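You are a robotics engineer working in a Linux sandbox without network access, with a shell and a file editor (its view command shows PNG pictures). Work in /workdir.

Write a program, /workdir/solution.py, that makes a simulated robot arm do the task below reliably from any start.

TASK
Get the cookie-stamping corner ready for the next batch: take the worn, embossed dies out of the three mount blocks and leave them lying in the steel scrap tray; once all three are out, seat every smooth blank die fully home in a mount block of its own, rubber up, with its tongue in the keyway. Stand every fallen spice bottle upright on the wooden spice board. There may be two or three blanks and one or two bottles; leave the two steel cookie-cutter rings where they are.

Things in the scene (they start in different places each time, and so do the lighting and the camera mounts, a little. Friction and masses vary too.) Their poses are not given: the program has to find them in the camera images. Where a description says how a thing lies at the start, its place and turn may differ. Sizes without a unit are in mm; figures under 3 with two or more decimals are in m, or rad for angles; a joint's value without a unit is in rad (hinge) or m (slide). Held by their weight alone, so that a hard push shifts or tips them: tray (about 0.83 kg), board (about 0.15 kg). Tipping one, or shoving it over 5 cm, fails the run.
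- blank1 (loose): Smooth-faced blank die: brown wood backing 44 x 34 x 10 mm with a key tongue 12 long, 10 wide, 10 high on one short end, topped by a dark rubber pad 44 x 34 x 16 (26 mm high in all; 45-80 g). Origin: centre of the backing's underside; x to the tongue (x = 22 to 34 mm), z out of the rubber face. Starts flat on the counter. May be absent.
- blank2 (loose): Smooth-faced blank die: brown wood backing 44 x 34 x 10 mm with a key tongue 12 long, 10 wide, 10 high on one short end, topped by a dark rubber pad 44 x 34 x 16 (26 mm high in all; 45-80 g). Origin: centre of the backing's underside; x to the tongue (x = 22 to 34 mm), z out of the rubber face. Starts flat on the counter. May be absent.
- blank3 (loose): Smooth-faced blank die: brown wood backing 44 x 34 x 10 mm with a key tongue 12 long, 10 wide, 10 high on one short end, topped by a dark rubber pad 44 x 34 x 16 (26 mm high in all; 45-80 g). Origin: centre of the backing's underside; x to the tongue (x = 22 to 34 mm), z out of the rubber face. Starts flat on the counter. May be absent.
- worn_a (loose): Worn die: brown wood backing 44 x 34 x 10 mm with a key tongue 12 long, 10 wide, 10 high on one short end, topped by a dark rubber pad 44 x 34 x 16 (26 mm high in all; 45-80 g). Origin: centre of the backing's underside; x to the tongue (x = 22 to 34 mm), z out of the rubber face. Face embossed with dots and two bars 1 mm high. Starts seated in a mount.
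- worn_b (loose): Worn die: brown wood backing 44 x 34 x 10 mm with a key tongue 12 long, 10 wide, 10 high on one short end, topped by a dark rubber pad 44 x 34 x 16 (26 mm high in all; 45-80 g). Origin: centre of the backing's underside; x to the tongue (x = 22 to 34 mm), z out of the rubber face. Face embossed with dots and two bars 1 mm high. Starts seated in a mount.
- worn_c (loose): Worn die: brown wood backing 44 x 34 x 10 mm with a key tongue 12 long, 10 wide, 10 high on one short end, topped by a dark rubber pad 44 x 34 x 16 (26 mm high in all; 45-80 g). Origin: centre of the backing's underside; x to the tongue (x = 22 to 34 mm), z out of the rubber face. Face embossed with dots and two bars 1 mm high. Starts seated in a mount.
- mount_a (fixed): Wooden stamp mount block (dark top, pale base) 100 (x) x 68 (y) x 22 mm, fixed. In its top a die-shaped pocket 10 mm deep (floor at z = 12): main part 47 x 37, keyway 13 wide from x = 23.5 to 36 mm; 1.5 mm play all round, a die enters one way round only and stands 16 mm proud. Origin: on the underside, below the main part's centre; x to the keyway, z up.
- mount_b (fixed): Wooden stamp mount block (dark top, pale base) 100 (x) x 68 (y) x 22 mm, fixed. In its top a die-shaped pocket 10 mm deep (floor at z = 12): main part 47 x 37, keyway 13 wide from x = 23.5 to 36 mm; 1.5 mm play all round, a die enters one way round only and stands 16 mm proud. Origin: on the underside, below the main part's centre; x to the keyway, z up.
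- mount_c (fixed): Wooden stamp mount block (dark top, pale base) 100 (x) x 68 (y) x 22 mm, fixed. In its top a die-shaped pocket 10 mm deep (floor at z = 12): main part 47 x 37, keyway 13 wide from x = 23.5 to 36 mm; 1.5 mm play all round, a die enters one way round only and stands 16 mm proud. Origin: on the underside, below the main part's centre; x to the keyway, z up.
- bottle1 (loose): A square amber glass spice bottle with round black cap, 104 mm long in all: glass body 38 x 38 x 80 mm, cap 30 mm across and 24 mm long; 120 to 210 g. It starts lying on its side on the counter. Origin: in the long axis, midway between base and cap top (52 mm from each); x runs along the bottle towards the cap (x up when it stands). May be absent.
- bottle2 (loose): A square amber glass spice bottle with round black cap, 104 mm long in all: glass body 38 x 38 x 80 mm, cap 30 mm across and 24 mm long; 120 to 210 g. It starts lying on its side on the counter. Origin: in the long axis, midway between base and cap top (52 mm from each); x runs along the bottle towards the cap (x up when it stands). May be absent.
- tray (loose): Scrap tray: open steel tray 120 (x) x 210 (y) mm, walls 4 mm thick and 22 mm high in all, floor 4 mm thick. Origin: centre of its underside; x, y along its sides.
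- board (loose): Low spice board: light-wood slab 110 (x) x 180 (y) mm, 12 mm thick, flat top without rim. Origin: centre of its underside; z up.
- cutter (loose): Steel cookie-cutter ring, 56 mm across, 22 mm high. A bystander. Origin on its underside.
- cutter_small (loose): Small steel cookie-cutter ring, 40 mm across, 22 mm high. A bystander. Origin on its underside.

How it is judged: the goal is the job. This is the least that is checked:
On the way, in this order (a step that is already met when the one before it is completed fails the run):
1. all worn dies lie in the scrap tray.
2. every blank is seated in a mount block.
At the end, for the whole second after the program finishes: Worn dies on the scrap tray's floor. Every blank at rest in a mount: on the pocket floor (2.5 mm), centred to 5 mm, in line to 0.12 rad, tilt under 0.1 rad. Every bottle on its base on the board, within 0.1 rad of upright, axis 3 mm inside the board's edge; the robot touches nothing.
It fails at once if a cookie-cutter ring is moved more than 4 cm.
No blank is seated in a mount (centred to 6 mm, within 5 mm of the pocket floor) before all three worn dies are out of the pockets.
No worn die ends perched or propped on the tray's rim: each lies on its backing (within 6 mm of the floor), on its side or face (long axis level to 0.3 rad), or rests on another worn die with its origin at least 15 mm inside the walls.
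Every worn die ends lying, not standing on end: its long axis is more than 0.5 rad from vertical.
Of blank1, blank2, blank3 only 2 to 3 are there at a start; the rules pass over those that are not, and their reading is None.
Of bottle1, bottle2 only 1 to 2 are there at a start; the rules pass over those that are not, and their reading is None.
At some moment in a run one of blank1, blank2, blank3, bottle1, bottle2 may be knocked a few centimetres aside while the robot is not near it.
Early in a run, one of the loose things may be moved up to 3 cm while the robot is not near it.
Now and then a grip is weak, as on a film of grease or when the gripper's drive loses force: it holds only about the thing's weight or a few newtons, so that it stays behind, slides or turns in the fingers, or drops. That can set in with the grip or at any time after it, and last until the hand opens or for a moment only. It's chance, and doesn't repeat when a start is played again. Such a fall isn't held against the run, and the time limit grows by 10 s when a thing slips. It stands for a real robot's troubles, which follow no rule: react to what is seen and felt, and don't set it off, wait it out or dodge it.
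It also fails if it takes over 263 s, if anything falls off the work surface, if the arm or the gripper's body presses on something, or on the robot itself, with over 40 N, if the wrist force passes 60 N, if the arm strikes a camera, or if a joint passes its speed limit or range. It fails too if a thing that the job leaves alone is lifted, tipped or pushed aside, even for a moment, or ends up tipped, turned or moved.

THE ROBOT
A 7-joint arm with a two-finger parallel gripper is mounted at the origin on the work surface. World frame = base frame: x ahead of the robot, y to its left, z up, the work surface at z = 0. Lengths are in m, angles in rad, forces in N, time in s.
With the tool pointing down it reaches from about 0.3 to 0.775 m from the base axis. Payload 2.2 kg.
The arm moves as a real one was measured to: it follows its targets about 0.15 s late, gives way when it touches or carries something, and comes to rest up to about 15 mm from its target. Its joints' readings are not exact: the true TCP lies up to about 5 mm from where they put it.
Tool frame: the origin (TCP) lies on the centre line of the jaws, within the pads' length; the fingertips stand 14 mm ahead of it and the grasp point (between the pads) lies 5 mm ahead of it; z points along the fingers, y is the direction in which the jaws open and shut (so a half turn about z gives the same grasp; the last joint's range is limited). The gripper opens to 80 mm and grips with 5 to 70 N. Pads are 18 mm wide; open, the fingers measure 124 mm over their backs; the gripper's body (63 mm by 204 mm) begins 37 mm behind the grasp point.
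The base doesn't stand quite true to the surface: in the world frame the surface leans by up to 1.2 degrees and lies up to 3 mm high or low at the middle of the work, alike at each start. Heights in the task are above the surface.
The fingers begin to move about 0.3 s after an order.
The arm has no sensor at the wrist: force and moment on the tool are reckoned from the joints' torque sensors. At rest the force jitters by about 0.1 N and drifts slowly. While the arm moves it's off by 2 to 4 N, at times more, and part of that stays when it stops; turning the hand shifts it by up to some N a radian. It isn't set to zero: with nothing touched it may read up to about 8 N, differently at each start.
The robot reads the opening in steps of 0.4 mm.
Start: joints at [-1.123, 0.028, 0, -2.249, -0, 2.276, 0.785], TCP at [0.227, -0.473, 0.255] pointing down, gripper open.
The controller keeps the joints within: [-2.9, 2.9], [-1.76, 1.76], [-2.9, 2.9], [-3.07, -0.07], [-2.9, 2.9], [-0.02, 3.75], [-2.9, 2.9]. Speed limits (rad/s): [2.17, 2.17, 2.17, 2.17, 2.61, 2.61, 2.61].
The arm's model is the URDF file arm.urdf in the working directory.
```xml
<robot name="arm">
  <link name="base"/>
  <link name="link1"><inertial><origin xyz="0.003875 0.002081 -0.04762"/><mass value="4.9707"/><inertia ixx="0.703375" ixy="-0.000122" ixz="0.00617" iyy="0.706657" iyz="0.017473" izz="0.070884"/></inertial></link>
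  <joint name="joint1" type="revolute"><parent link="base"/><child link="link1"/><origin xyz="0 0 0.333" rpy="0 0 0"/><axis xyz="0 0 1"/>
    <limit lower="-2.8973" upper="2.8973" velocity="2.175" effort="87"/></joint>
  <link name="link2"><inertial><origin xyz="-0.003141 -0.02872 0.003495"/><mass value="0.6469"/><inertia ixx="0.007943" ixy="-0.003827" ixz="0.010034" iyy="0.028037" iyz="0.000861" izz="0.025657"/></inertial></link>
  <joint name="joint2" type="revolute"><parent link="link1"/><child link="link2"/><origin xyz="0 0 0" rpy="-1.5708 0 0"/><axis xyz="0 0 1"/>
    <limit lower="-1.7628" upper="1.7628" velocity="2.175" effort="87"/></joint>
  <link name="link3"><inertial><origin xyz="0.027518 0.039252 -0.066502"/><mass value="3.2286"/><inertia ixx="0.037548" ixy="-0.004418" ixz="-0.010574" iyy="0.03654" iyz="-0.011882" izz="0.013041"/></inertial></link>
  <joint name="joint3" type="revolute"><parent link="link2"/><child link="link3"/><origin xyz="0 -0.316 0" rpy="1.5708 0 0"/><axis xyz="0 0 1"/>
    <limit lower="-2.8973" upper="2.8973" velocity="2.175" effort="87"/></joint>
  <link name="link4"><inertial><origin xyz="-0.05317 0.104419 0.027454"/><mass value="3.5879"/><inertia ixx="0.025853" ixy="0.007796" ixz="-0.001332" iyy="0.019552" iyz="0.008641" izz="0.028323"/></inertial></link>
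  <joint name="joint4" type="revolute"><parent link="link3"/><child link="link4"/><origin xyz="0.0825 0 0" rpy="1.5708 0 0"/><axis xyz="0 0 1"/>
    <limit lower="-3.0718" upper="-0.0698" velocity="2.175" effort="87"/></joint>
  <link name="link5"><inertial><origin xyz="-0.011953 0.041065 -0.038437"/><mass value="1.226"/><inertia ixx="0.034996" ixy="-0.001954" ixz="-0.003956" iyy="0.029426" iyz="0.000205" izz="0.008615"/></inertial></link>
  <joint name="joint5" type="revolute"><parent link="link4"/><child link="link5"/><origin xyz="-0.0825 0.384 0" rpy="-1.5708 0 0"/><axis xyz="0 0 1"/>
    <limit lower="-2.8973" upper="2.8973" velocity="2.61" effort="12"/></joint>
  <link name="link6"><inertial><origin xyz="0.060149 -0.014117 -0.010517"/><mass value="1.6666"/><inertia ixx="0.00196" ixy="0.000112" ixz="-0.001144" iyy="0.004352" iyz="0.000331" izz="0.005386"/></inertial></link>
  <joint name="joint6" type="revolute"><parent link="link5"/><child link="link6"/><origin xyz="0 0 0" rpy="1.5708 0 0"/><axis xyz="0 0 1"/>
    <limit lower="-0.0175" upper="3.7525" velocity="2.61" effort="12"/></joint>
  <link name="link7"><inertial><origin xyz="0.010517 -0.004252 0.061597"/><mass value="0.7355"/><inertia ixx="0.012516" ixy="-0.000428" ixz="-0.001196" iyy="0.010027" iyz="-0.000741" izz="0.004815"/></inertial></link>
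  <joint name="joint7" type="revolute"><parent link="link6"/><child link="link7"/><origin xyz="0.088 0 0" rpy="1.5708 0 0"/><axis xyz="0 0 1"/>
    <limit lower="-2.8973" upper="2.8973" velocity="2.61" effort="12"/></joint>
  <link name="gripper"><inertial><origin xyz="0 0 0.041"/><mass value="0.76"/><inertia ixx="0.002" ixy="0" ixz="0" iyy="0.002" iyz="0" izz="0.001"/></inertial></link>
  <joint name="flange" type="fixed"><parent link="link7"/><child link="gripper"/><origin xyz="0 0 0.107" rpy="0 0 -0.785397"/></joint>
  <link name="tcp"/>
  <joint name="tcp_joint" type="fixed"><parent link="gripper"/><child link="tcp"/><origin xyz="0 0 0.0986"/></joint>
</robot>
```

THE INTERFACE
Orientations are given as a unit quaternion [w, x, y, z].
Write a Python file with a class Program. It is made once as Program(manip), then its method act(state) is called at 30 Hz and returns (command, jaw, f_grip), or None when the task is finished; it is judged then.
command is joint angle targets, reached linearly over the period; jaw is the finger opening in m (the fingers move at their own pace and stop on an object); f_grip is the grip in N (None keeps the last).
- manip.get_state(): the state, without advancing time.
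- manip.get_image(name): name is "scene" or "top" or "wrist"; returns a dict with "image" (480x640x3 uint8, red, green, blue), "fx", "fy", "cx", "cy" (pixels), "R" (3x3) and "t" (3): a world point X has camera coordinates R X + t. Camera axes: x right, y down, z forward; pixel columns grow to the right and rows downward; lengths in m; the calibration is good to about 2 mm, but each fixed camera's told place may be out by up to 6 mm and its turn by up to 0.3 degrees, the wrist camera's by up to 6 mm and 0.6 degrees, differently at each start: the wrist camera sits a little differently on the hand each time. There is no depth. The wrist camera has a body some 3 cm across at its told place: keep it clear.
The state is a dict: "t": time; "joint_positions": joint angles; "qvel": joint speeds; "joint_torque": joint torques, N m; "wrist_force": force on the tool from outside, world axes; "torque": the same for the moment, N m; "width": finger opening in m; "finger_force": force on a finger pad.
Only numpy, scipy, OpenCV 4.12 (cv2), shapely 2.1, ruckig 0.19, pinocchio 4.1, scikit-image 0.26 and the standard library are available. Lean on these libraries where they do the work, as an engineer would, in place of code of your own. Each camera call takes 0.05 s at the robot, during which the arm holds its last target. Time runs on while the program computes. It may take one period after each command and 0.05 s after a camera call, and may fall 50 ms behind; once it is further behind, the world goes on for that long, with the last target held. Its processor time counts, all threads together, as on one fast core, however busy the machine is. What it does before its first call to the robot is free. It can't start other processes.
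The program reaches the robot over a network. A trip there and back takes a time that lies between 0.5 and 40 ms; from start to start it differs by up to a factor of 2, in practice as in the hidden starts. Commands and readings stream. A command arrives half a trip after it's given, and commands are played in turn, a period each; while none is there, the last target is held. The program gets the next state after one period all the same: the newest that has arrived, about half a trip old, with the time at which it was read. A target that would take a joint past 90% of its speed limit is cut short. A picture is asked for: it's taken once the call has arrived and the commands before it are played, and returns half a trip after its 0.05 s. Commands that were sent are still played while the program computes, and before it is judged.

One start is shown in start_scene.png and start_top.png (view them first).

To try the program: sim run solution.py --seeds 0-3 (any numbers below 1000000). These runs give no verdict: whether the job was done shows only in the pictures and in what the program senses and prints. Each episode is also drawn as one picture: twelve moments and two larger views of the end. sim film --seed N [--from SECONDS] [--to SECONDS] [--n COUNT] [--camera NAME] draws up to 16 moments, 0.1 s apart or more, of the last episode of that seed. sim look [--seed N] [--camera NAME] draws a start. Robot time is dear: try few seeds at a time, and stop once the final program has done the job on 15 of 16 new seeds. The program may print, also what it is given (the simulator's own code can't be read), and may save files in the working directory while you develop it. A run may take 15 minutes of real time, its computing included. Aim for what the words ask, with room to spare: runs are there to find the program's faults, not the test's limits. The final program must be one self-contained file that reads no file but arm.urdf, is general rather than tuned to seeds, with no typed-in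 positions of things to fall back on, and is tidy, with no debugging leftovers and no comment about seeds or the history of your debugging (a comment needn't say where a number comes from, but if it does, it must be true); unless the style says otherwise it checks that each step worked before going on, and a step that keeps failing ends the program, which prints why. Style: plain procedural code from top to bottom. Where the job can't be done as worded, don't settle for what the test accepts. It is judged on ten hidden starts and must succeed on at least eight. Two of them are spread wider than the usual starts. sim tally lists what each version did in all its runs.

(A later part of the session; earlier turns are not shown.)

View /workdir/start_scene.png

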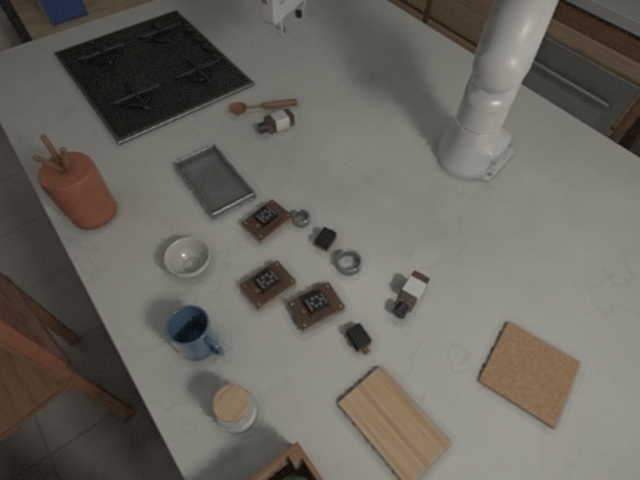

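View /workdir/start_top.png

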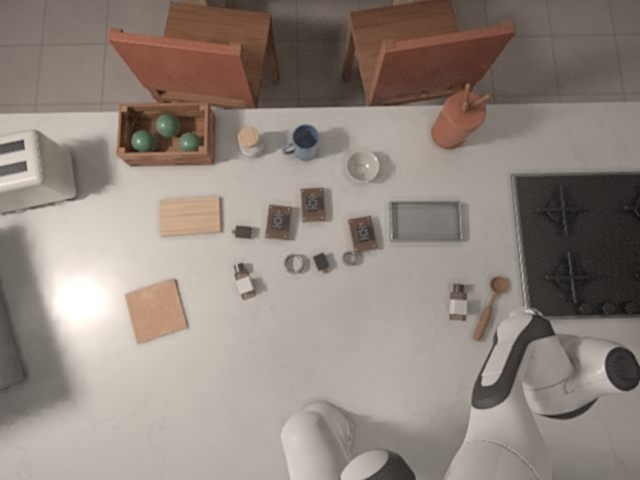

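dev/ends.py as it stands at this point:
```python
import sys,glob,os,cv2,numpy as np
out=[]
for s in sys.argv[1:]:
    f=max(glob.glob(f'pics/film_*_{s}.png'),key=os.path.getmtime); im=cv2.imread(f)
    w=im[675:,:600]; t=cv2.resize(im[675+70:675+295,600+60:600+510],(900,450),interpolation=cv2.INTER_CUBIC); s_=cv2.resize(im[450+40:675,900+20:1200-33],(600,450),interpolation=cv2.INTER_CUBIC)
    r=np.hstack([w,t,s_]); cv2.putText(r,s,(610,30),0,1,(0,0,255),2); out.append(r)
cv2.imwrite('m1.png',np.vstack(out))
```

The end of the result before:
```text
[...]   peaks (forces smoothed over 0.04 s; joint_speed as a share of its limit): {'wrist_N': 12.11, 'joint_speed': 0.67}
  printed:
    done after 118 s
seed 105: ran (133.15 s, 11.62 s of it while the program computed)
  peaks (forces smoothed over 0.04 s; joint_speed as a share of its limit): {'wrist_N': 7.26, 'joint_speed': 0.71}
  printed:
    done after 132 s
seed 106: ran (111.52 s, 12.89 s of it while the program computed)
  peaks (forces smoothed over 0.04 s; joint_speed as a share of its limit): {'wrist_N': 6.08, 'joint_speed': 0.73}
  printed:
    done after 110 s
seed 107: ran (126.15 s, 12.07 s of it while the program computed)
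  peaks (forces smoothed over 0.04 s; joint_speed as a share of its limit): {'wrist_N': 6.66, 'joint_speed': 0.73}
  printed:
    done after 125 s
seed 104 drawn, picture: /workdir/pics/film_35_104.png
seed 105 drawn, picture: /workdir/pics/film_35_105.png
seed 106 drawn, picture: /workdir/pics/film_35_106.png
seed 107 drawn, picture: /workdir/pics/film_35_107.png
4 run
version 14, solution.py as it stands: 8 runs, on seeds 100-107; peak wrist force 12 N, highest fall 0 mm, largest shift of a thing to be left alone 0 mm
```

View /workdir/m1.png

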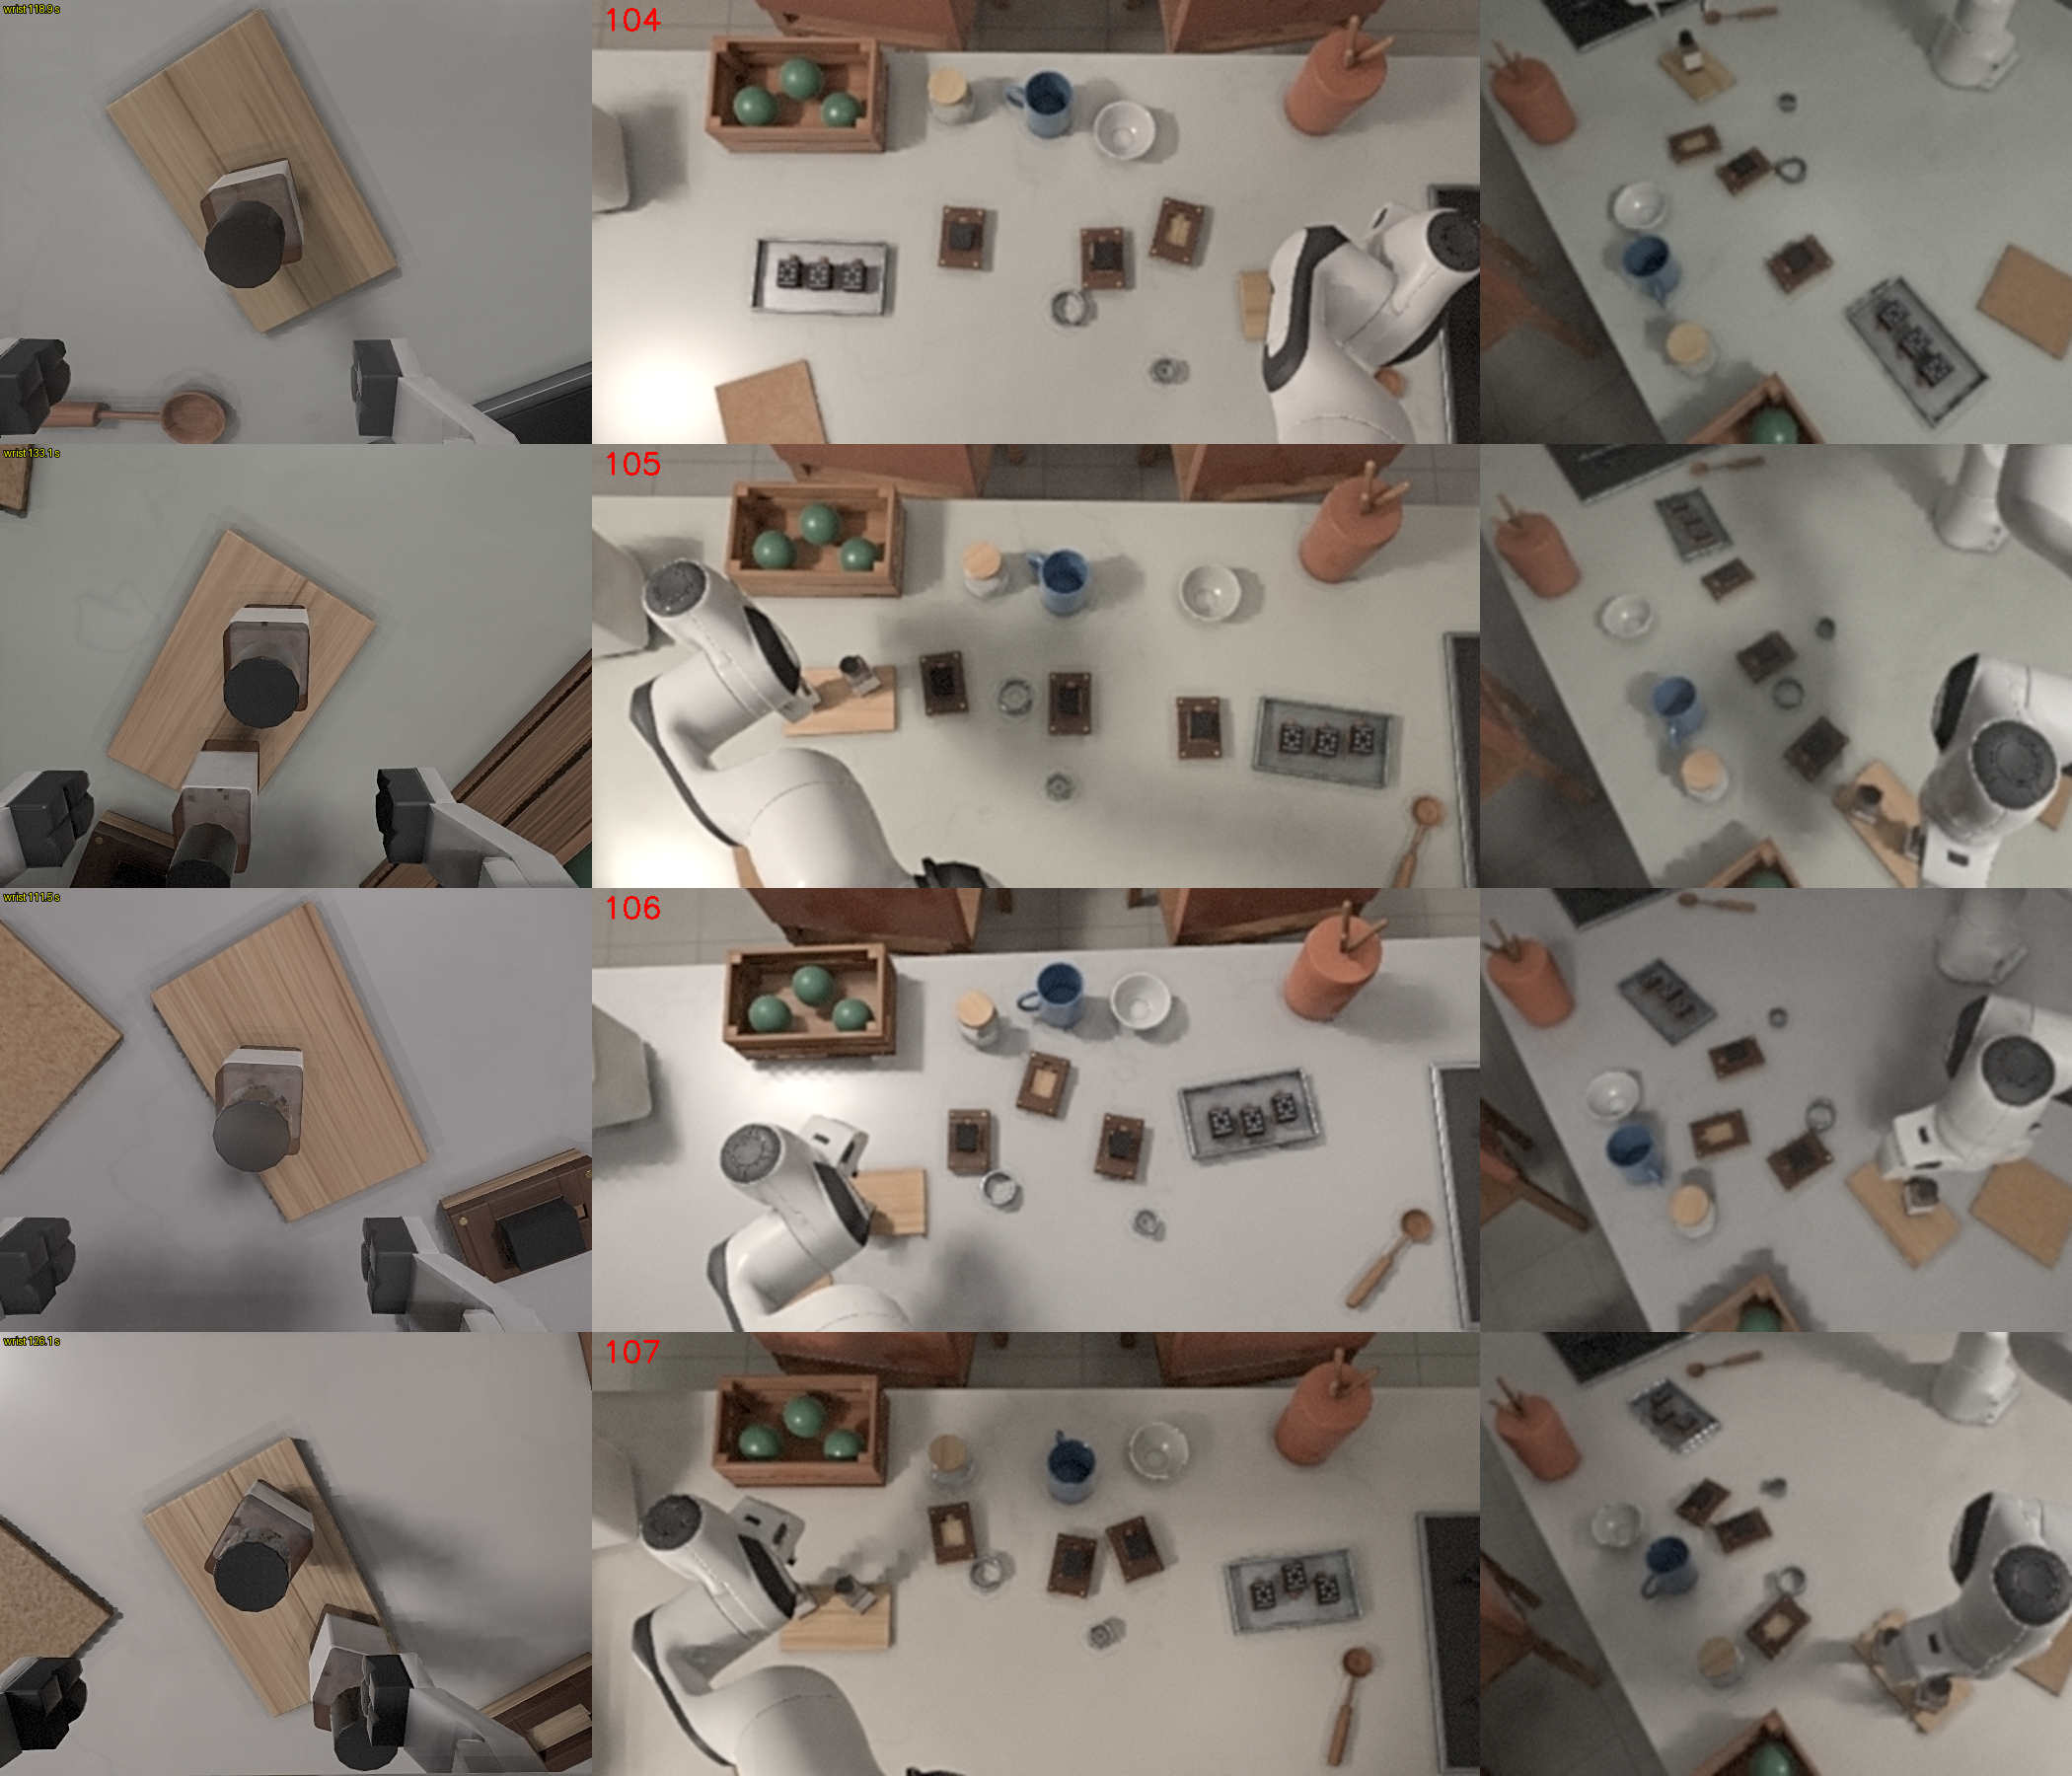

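```bash
cd /workdir; sim run solution.py --seeds 108-111; python dev/ends.py 108 109 110 111; sim tally | tail -1
```

View /workdir/m1.png

```text
seed 108: ran (136.05 s, 12.97 s of it while the program computed)
  peaks (forces smoothed over 0.04 s; joint_speed as a share of its limit): {'wrist_N': 6.37, 'joint_speed': 0.73}
  printed:
    56 s: trouble with a blank: it slipped out of the fingers
    done after 135 s
seed 109: ran (110.72 s, 12.93 s of it while the program computed)
  peaks (forces smoothed over 0.04 s; joint_speed as a share of its limit): {'wrist_N': 6.46, 'joint_speed': 0.66}
  printed:
    done after 109 s
seed 110: ran (121.11 s, 13.4 s of it while the program computed)
  peaks (forces smoothed over 0.04 s; joint_speed as a share of its limit): {'wrist_N': 4.93, 'joint_speed': 0.62}
  printed:
    72 s: trouble with a blank: it slipped out of the fingers
    done after 120 s
seed 111: ran (112.62 s, 13.42 s of it while the program computed)
  peaks (forces smoothed over 0.04 s; joint_speed as a share of its limit): {'wrist_N': 6.37, 'joint_speed': 0.67}
  printed:
    done after 111 s
seed 108 drawn, picture: /workdir/pics/film_39_108.png
seed 109 drawn, picture: /workdir/pics/film_39_109.png
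seed 110 drawn, picture: /workdir/pics/film_39_110.png
seed 111 drawn, picture: /workdir/pics/film_39_111.png
4 run
version 14, solution.py as it stands: 12 runs, on seeds 100-111; peak wrist force 12 N, highest fall 0 mm, largest shift of a thing to be left alone 0 mm
```

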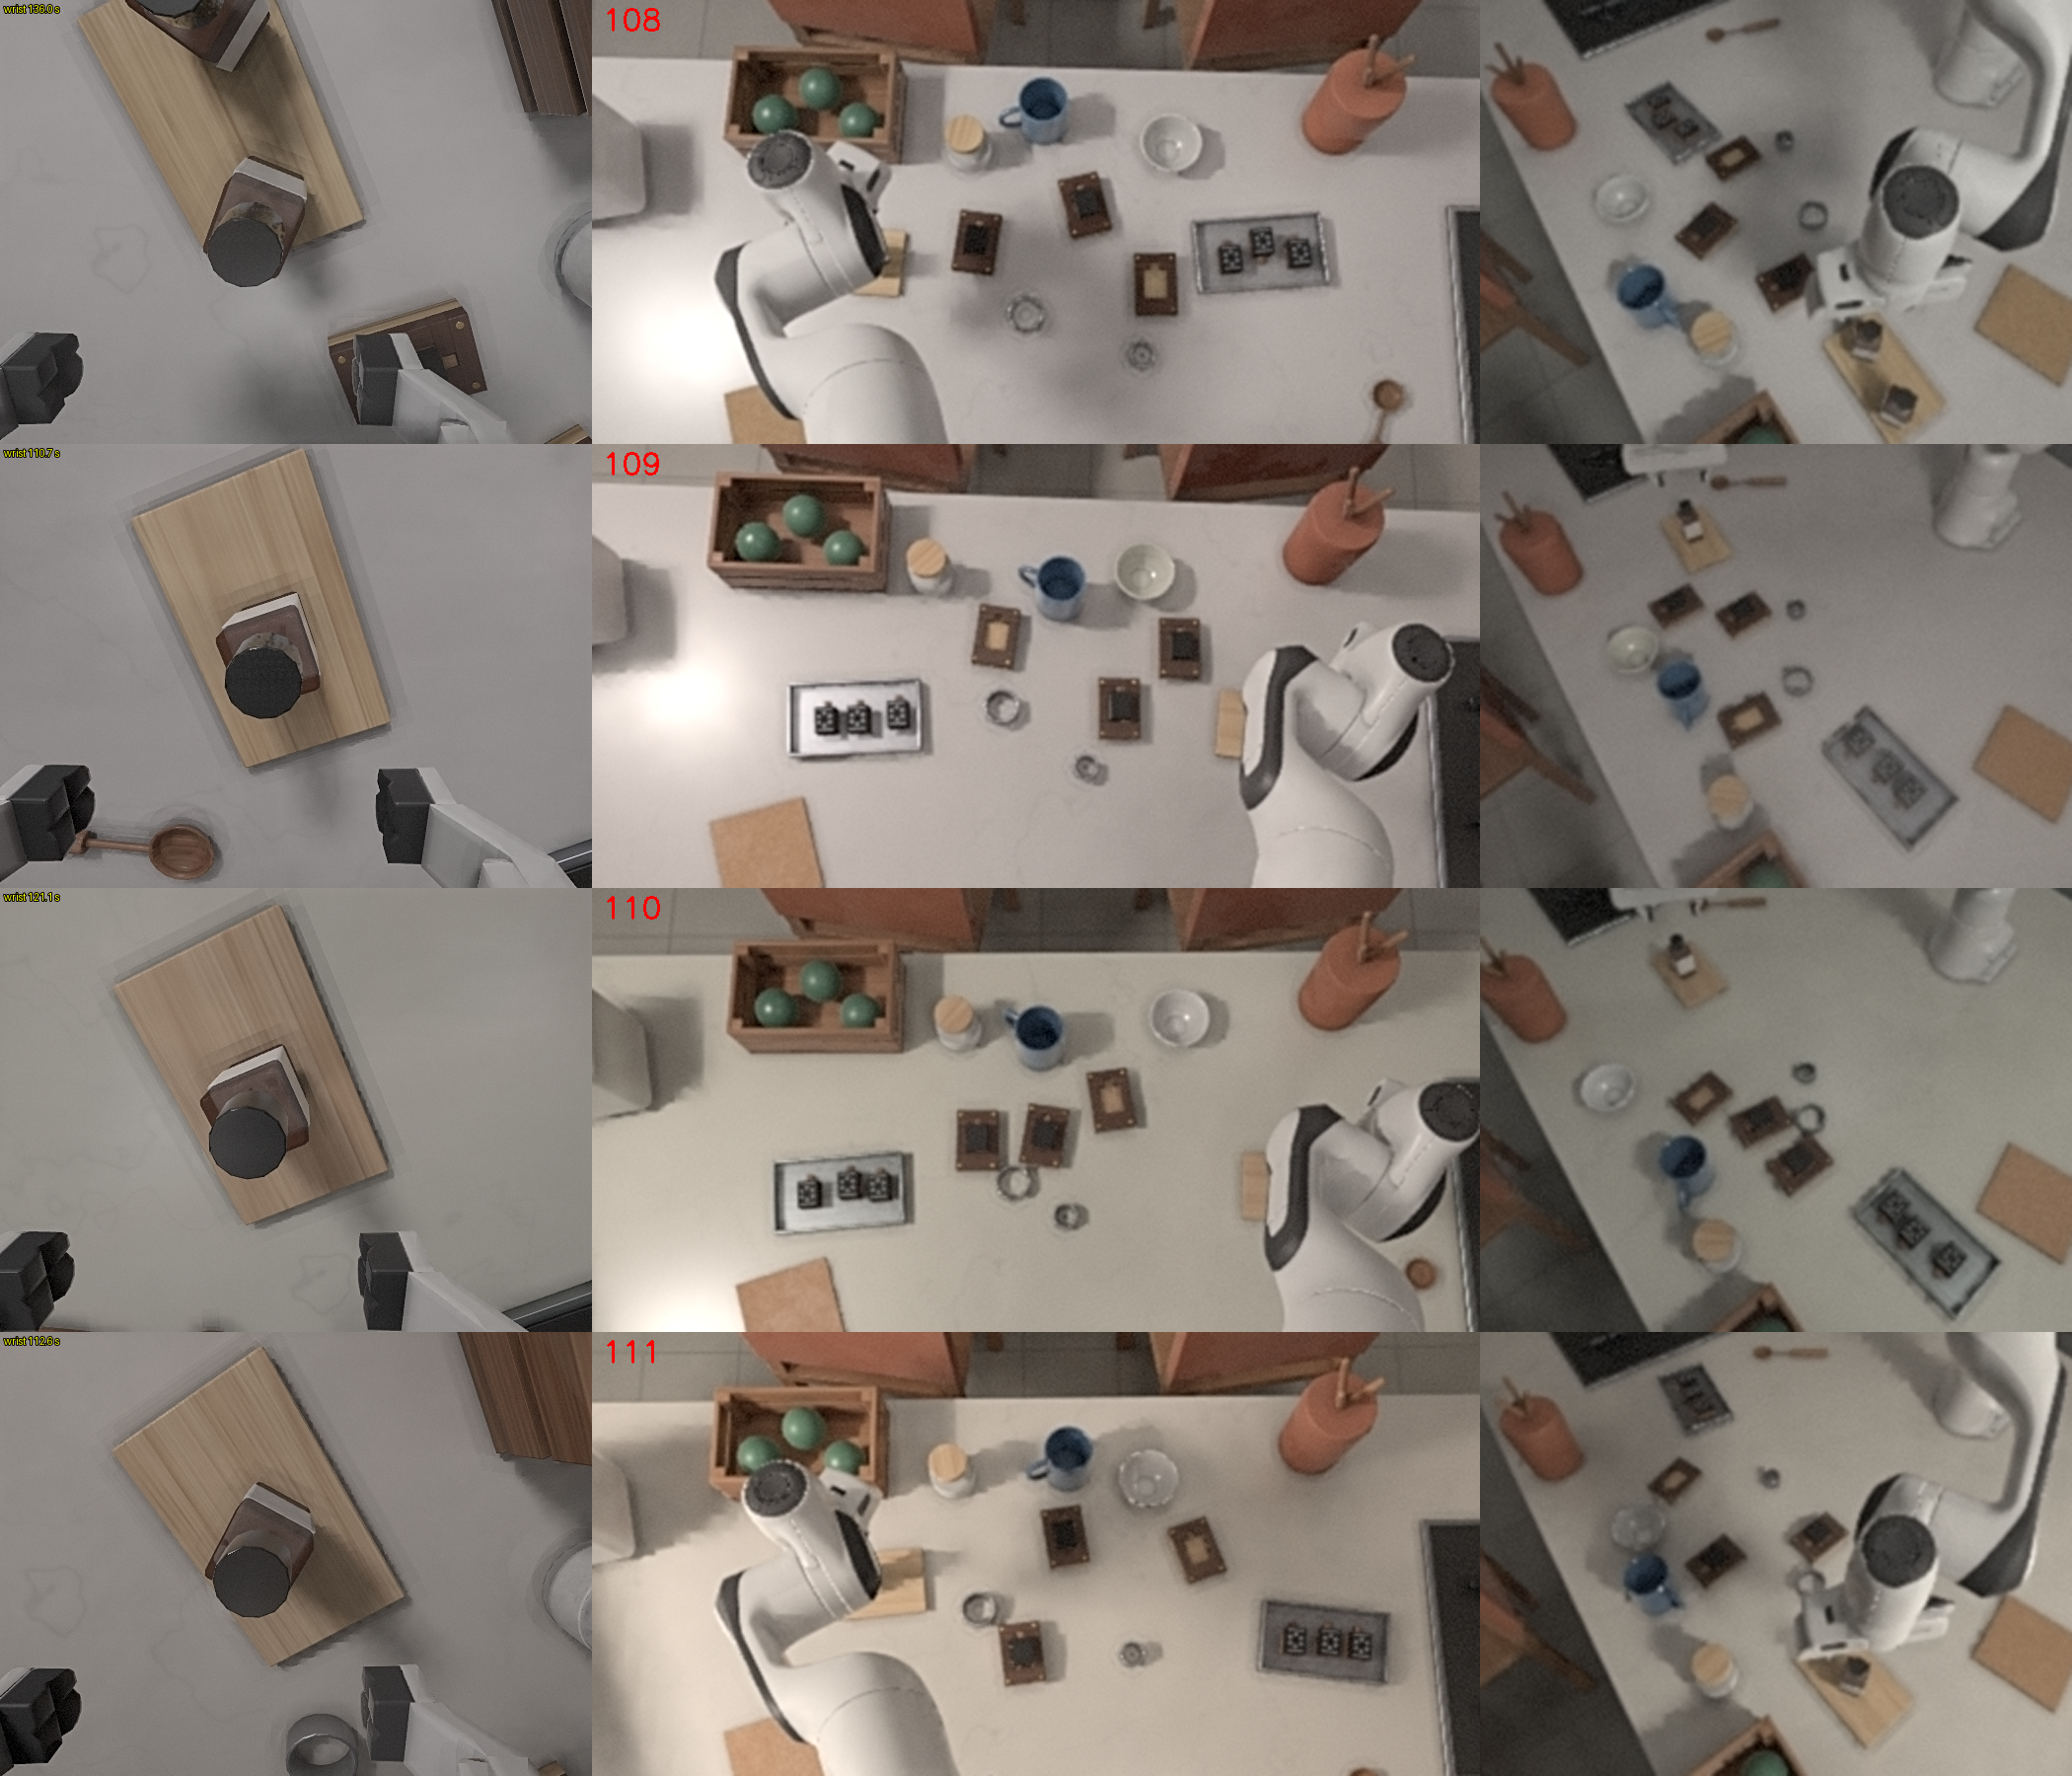

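```bash
cd /workdir; sim run solution.py --seeds 112-115; python dev/ends.py 112 113 114 115; python - <<'EOF'
import glob,os,cv2,numpy as np
o=[]
for s in range(100,116):
    im=cv2.imread(max(glob.glob(f'pics/film_*_{s}.png'),key=os.path.getmtime))
    t=cv2.resize(im[45:225,60:300],(520,390),interpolation=cv2.INTER_CUBIC); t=(255*(t/255.)**.75).astype(np.uint8); cv2.putText(t,str(s),(5,380),0,.9,(0,0,255),2); o.append(t)
cv2.imwrite('m2.png',np.vstack([np.hstack(o[i:i+4]) for i in range(0,16,4)]))
EOF
sim tally
```

View /workdir/m1.png

View /workdir/m2.png

```text
seed 112: ran (135.92 s, 11.72 s of it while the program computed)
  peaks (forces smoothed over 0.04 s; joint_speed as a share of its limit): {'wrist_N': 8.33, 'joint_speed': 0.73}
  printed:
    done after 135 s
seed 113: ran (133.17 s, 13.16 s of it while the program computed)
  peaks (forces smoothed over 0.04 s; joint_speed as a share of its limit): {'wrist_N': 6.61, 'joint_speed': 0.7}
  printed:
    54 s: trouble with a blank: it slipped out of the fingers
    done after 132 s
seed 114: ran (130.85 s, 14.05 s of it while the program computed)
  peaks (forces smoothed over 0.04 s; joint_speed as a share of its limit): {'wrist_N': 6.73, 'joint_speed': 0.68}
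  printed:
    done after 130 s
seed 115: ran (135.09 s, 13.57 s of it while the program computed)
  peaks (forces smoothed over 0.04 s; joint_speed as a share of its limit): {'wrist_N': 5.11, 'joint_speed': 0.73}
  printed:
    done after 134 s
seed 112 drawn, picture: /workdir/pics/film_43_112.png
seed 113 drawn, picture: /workdir/pics/film_43_113.png
seed 114 drawn, picture: /workdir/pics/film_43_114.png
seed 115 drawn, picture: /workdir/pics/film_43_115.png
4 run
versions 1-2: 2 runs
version 3, dev/dbg.py: 1 runs, on seeds 1; peak wrist force 16 N, highest fall 4 mm, largest shift of a thing to be left alone 0 mm
version 4, dev/dbg.py: 1 runs, on seeds 2; peak wrist force 22 N, highest fall 0 mm, largest shift of a thing to be left alone 0 mm
version 5, dev/dbg.py: 1 runs, on seeds 3; peak wrist force 6 N, highest fall 0 mm, largest shift of a thing to be left alone 0 mm
version 6, dev/dbg.py: 3 runs, on seeds 4-6; peak wrist force 13 N, highest fall 0 mm, largest shift of a thing to be left alone 0 mm
version 7, dev/drop.py: 3 runs, on seeds 7-9; peak wrist force 7 N, highest fall 71 mm, largest shift of a thing to be left alone 7 mm
version 8, dev/drop.py: 3 runs, on seeds 8-10; peak wrist force 10 N, highest fall 92 mm, largest shift of a thing to be left alone 7 mm
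version 9, dev/fl.py: 1 runs, on seeds 11; peak wrist force 9 N, highest fall 0 mm, largest shift of a thing to be left alone 0 mm
version 10, dev/drop.py: 3 runs, on seeds 8-9,12; peak wrist force 15 N, highest fall 92 mm, largest shift of a thing to be left alone 36 mm
version 11, dev/drop.py: 3 runs, on seeds 9,13-14; peak wrist force 10 N, highest fall 76 mm, largest shift of a thing to be left alone 9 mm
version 12, dev/drop.py: 3 runs, on seeds 13-15; peak wrist force 19 N, highest fall 92 mm, largest shift of a thing to be left alone 3 mm
version 13, dev/dbg.py: 3 runs, on seeds 15-17; peak wrist force 8 N, highest fall 1 mm, largest shift of a thing to be left alone 0 mm
version 14, solution.py as it stands: 16 runs, on seeds 100-115; peak wrist force 12 N, highest fall 3 mm, largest shift of a thing to be left alone 0 mm
```

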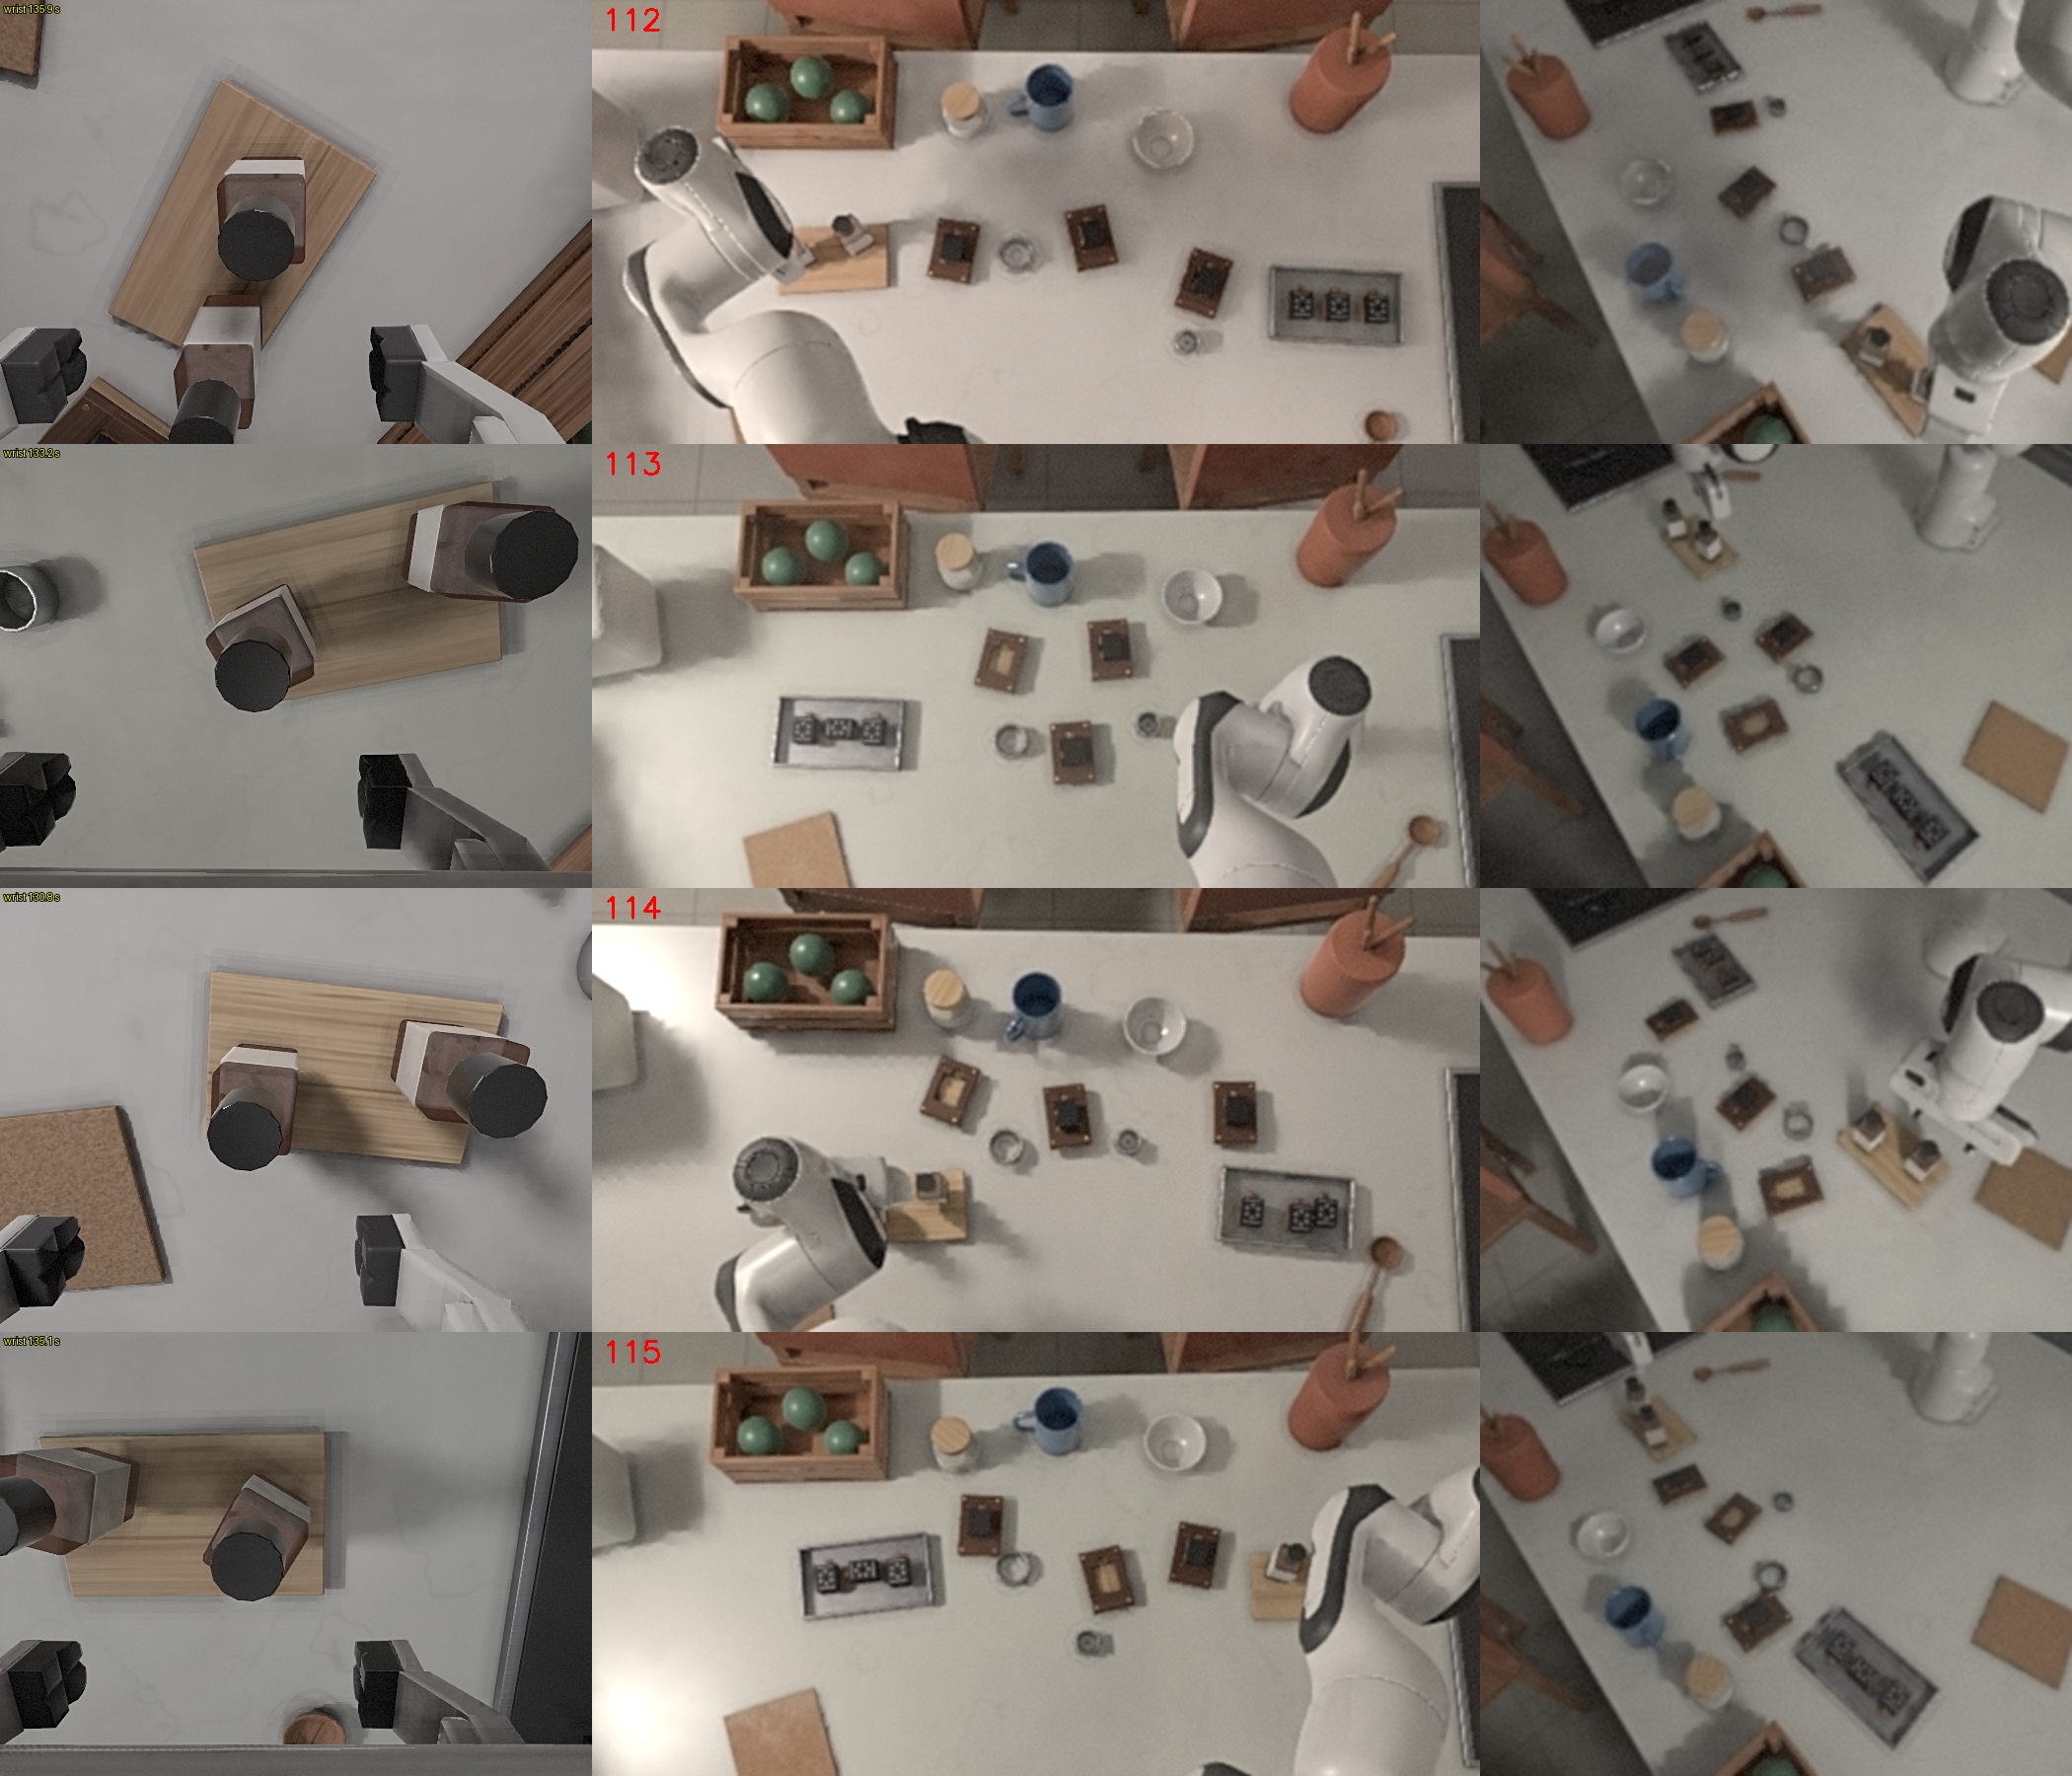

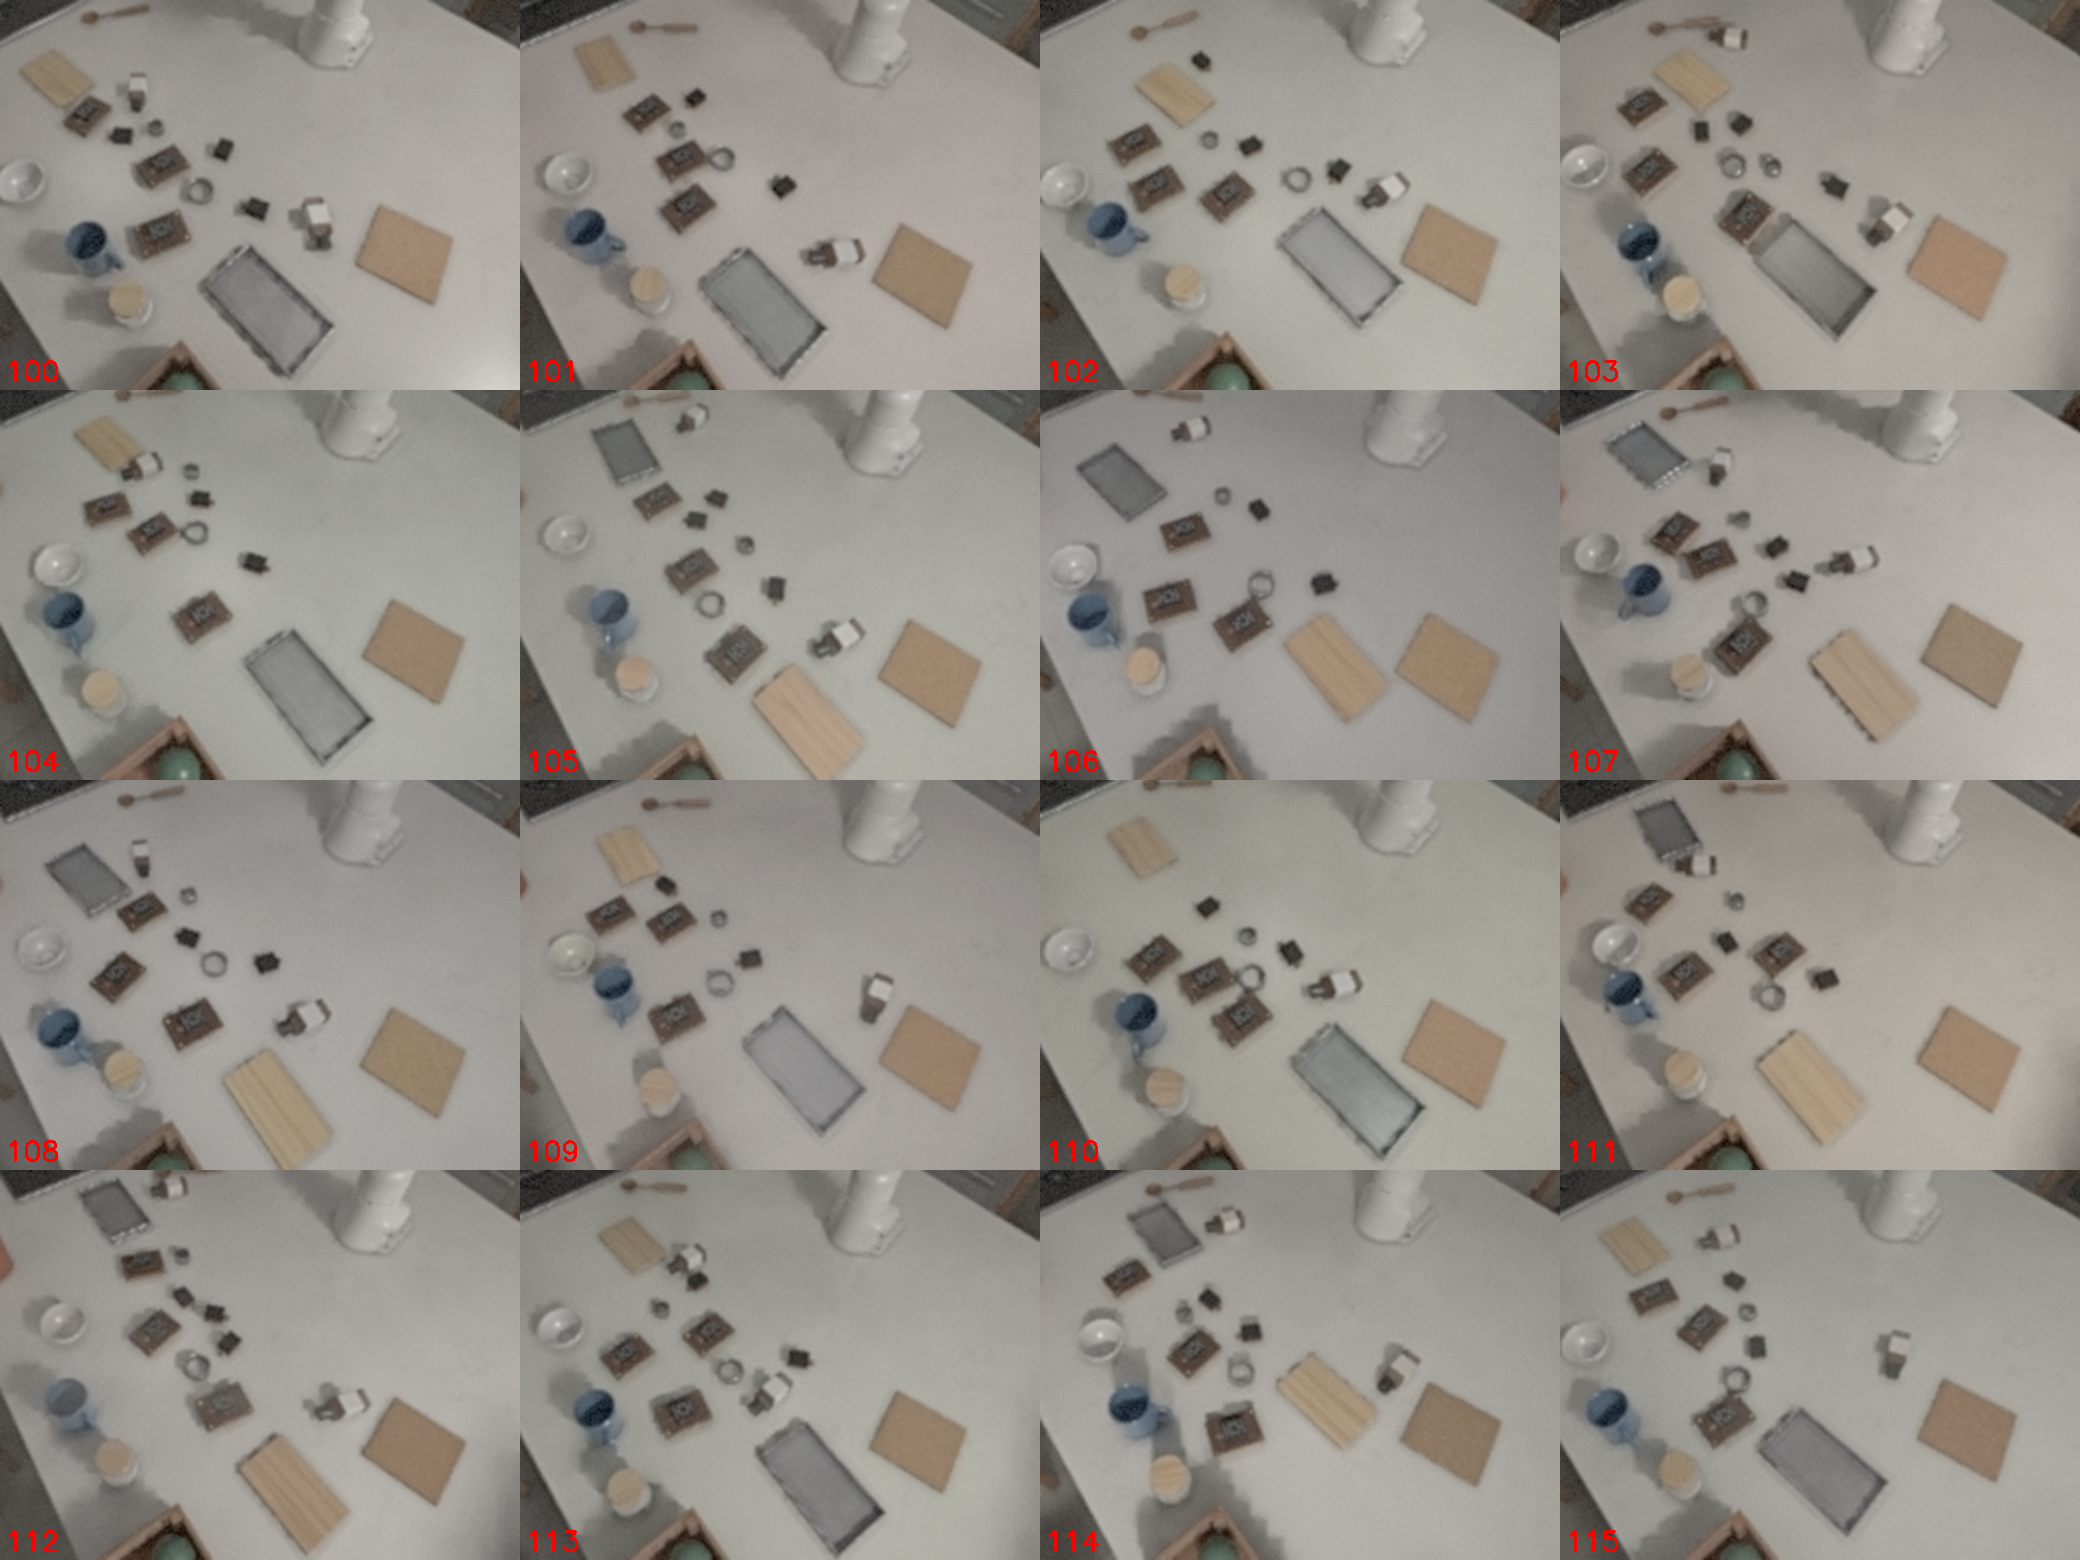

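```bash
cd /workdir; grep -n -i -E "seed|debug|note\(|pickle|open\(|imwrite|todo|inject" solution.py; echo ---; grep -n "#" solution.py | grep -v -e '-----'; echo ---; grep -n -E "^(import|from)|urdf" solution.py; grep -l -E "least_squares|lstsq|minimize" dev/*.py; wc -l solution.py
```

```text
131:    seed = np.array([np.arctan2(wrist[1], wrist[0]), 0.3, 0, -2.1, 0, 2.4, 0])
132:    relative = forward(seed)[:3, :3].T @ goal[:3, :3]
135:        seed[6] = np.clip(last, -2.5, 2.5)
136:        q = solve_near(goal, seed, 25)
---
23:robot = SimpleNamespace()   # latest readings, the tracker's state and the wrist camera's calibration
24:world = SimpleNamespace()   # what is known of the counter and the things on it
84:Q_HIGH[3] = -0.6   # short of a straight elbow, which is singular
87:# The arm's servo as springs and dampers in tool and joint space plus dry friction, fitted to recorded motion.
95:DELAY = 3   # periods
223:# Looks relative to the counter: log brightness and warmth (log of red over blue). Steel mirrors its surroundings.
279:SEAT = shift(z=12 * MM)   # a seated die in its mount's frame
334:TO_LOOKS = np.float32([[1 / 3, 1], [1 / 3, 0], [1 / 3, -1]])   # from log red, green, blue
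341:    tint = np.percentile(sample[sample[:, 0] >= np.median(sample[:, 0]), 1], 30)   # the counter's warmth in this light
394:    # Edges seen end on or one behind the other would count many times over.
445:    # The exact place comes from steps scaled alike on both sides; log steps would lean towards the dark side.
530:# Seen from above: rectangles painted in turn (x from, x to, half width, looks), the margin of counter around them
531:# (all in mm), the height of the top, and the weight of warmth against brightness.
679:TALL = 0.10            # coloured clutter may be crockery this high
680:COLLIDES = 60          # the cost above which a plan is not used
681:CARRY_HEIGHT = 0.085   # of the TCP above the counter
682:BOTTLE_HEIGHT = 0.125  # enough for a bottle that swings down in the fingers
683:GRASP_POINT = 5 * MM   # ahead of the TCP
865:# How far a first guess may be out, in shift along and turn about the world's axes.
868:KNOCK = 0.09   # the farthest a thing is looked for after it has been knocked aside
933:    if thing.kind == "tray":   # its edges are too vague to give its height
942:    if thing.kind == "tray":   # its walls show as several lines side by side, and a fit can catch on the wrong one
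1152:    reaches = (14, 8, 5, 5) if held.thing.kind == "bottle" else (10, 6, 4, 3, 3)   # the cap is not quite round
1456:COUNTS = {"bottle": (1, 2), "blank": (2, 3)}   # the fewest and the most there can be
1457:SURE = {"bottle": 0.76, "blank": 0.83}         # top camera scores that need no closer look
1458:LIKELY = {"bottle": 0.66, "blank": 0.69}       # top camera scores that are worth one
1459:LATE = 215                                     # s, after which there is no time for a last look round
1469:    ahead = 0.06 if thing.kind == "blank" else 0.035   # right above a blank its sides, which glint at a slant, don't show
---
7:from collections import deque
8:from copy import copy
9:from itertools import islice, product
10:from types import SimpleNamespace
12:import cv2
13:import numpy as np
14:import pinocchio as pin
15:from scipy.spatial import ConvexHull, cKDTree
79:ARM = pin.buildModelFromUrdf("arm.urdf")
dev/ident.py
dev/t1.py
dev/t2.py
dev/t5.py
1671 solution.py
```

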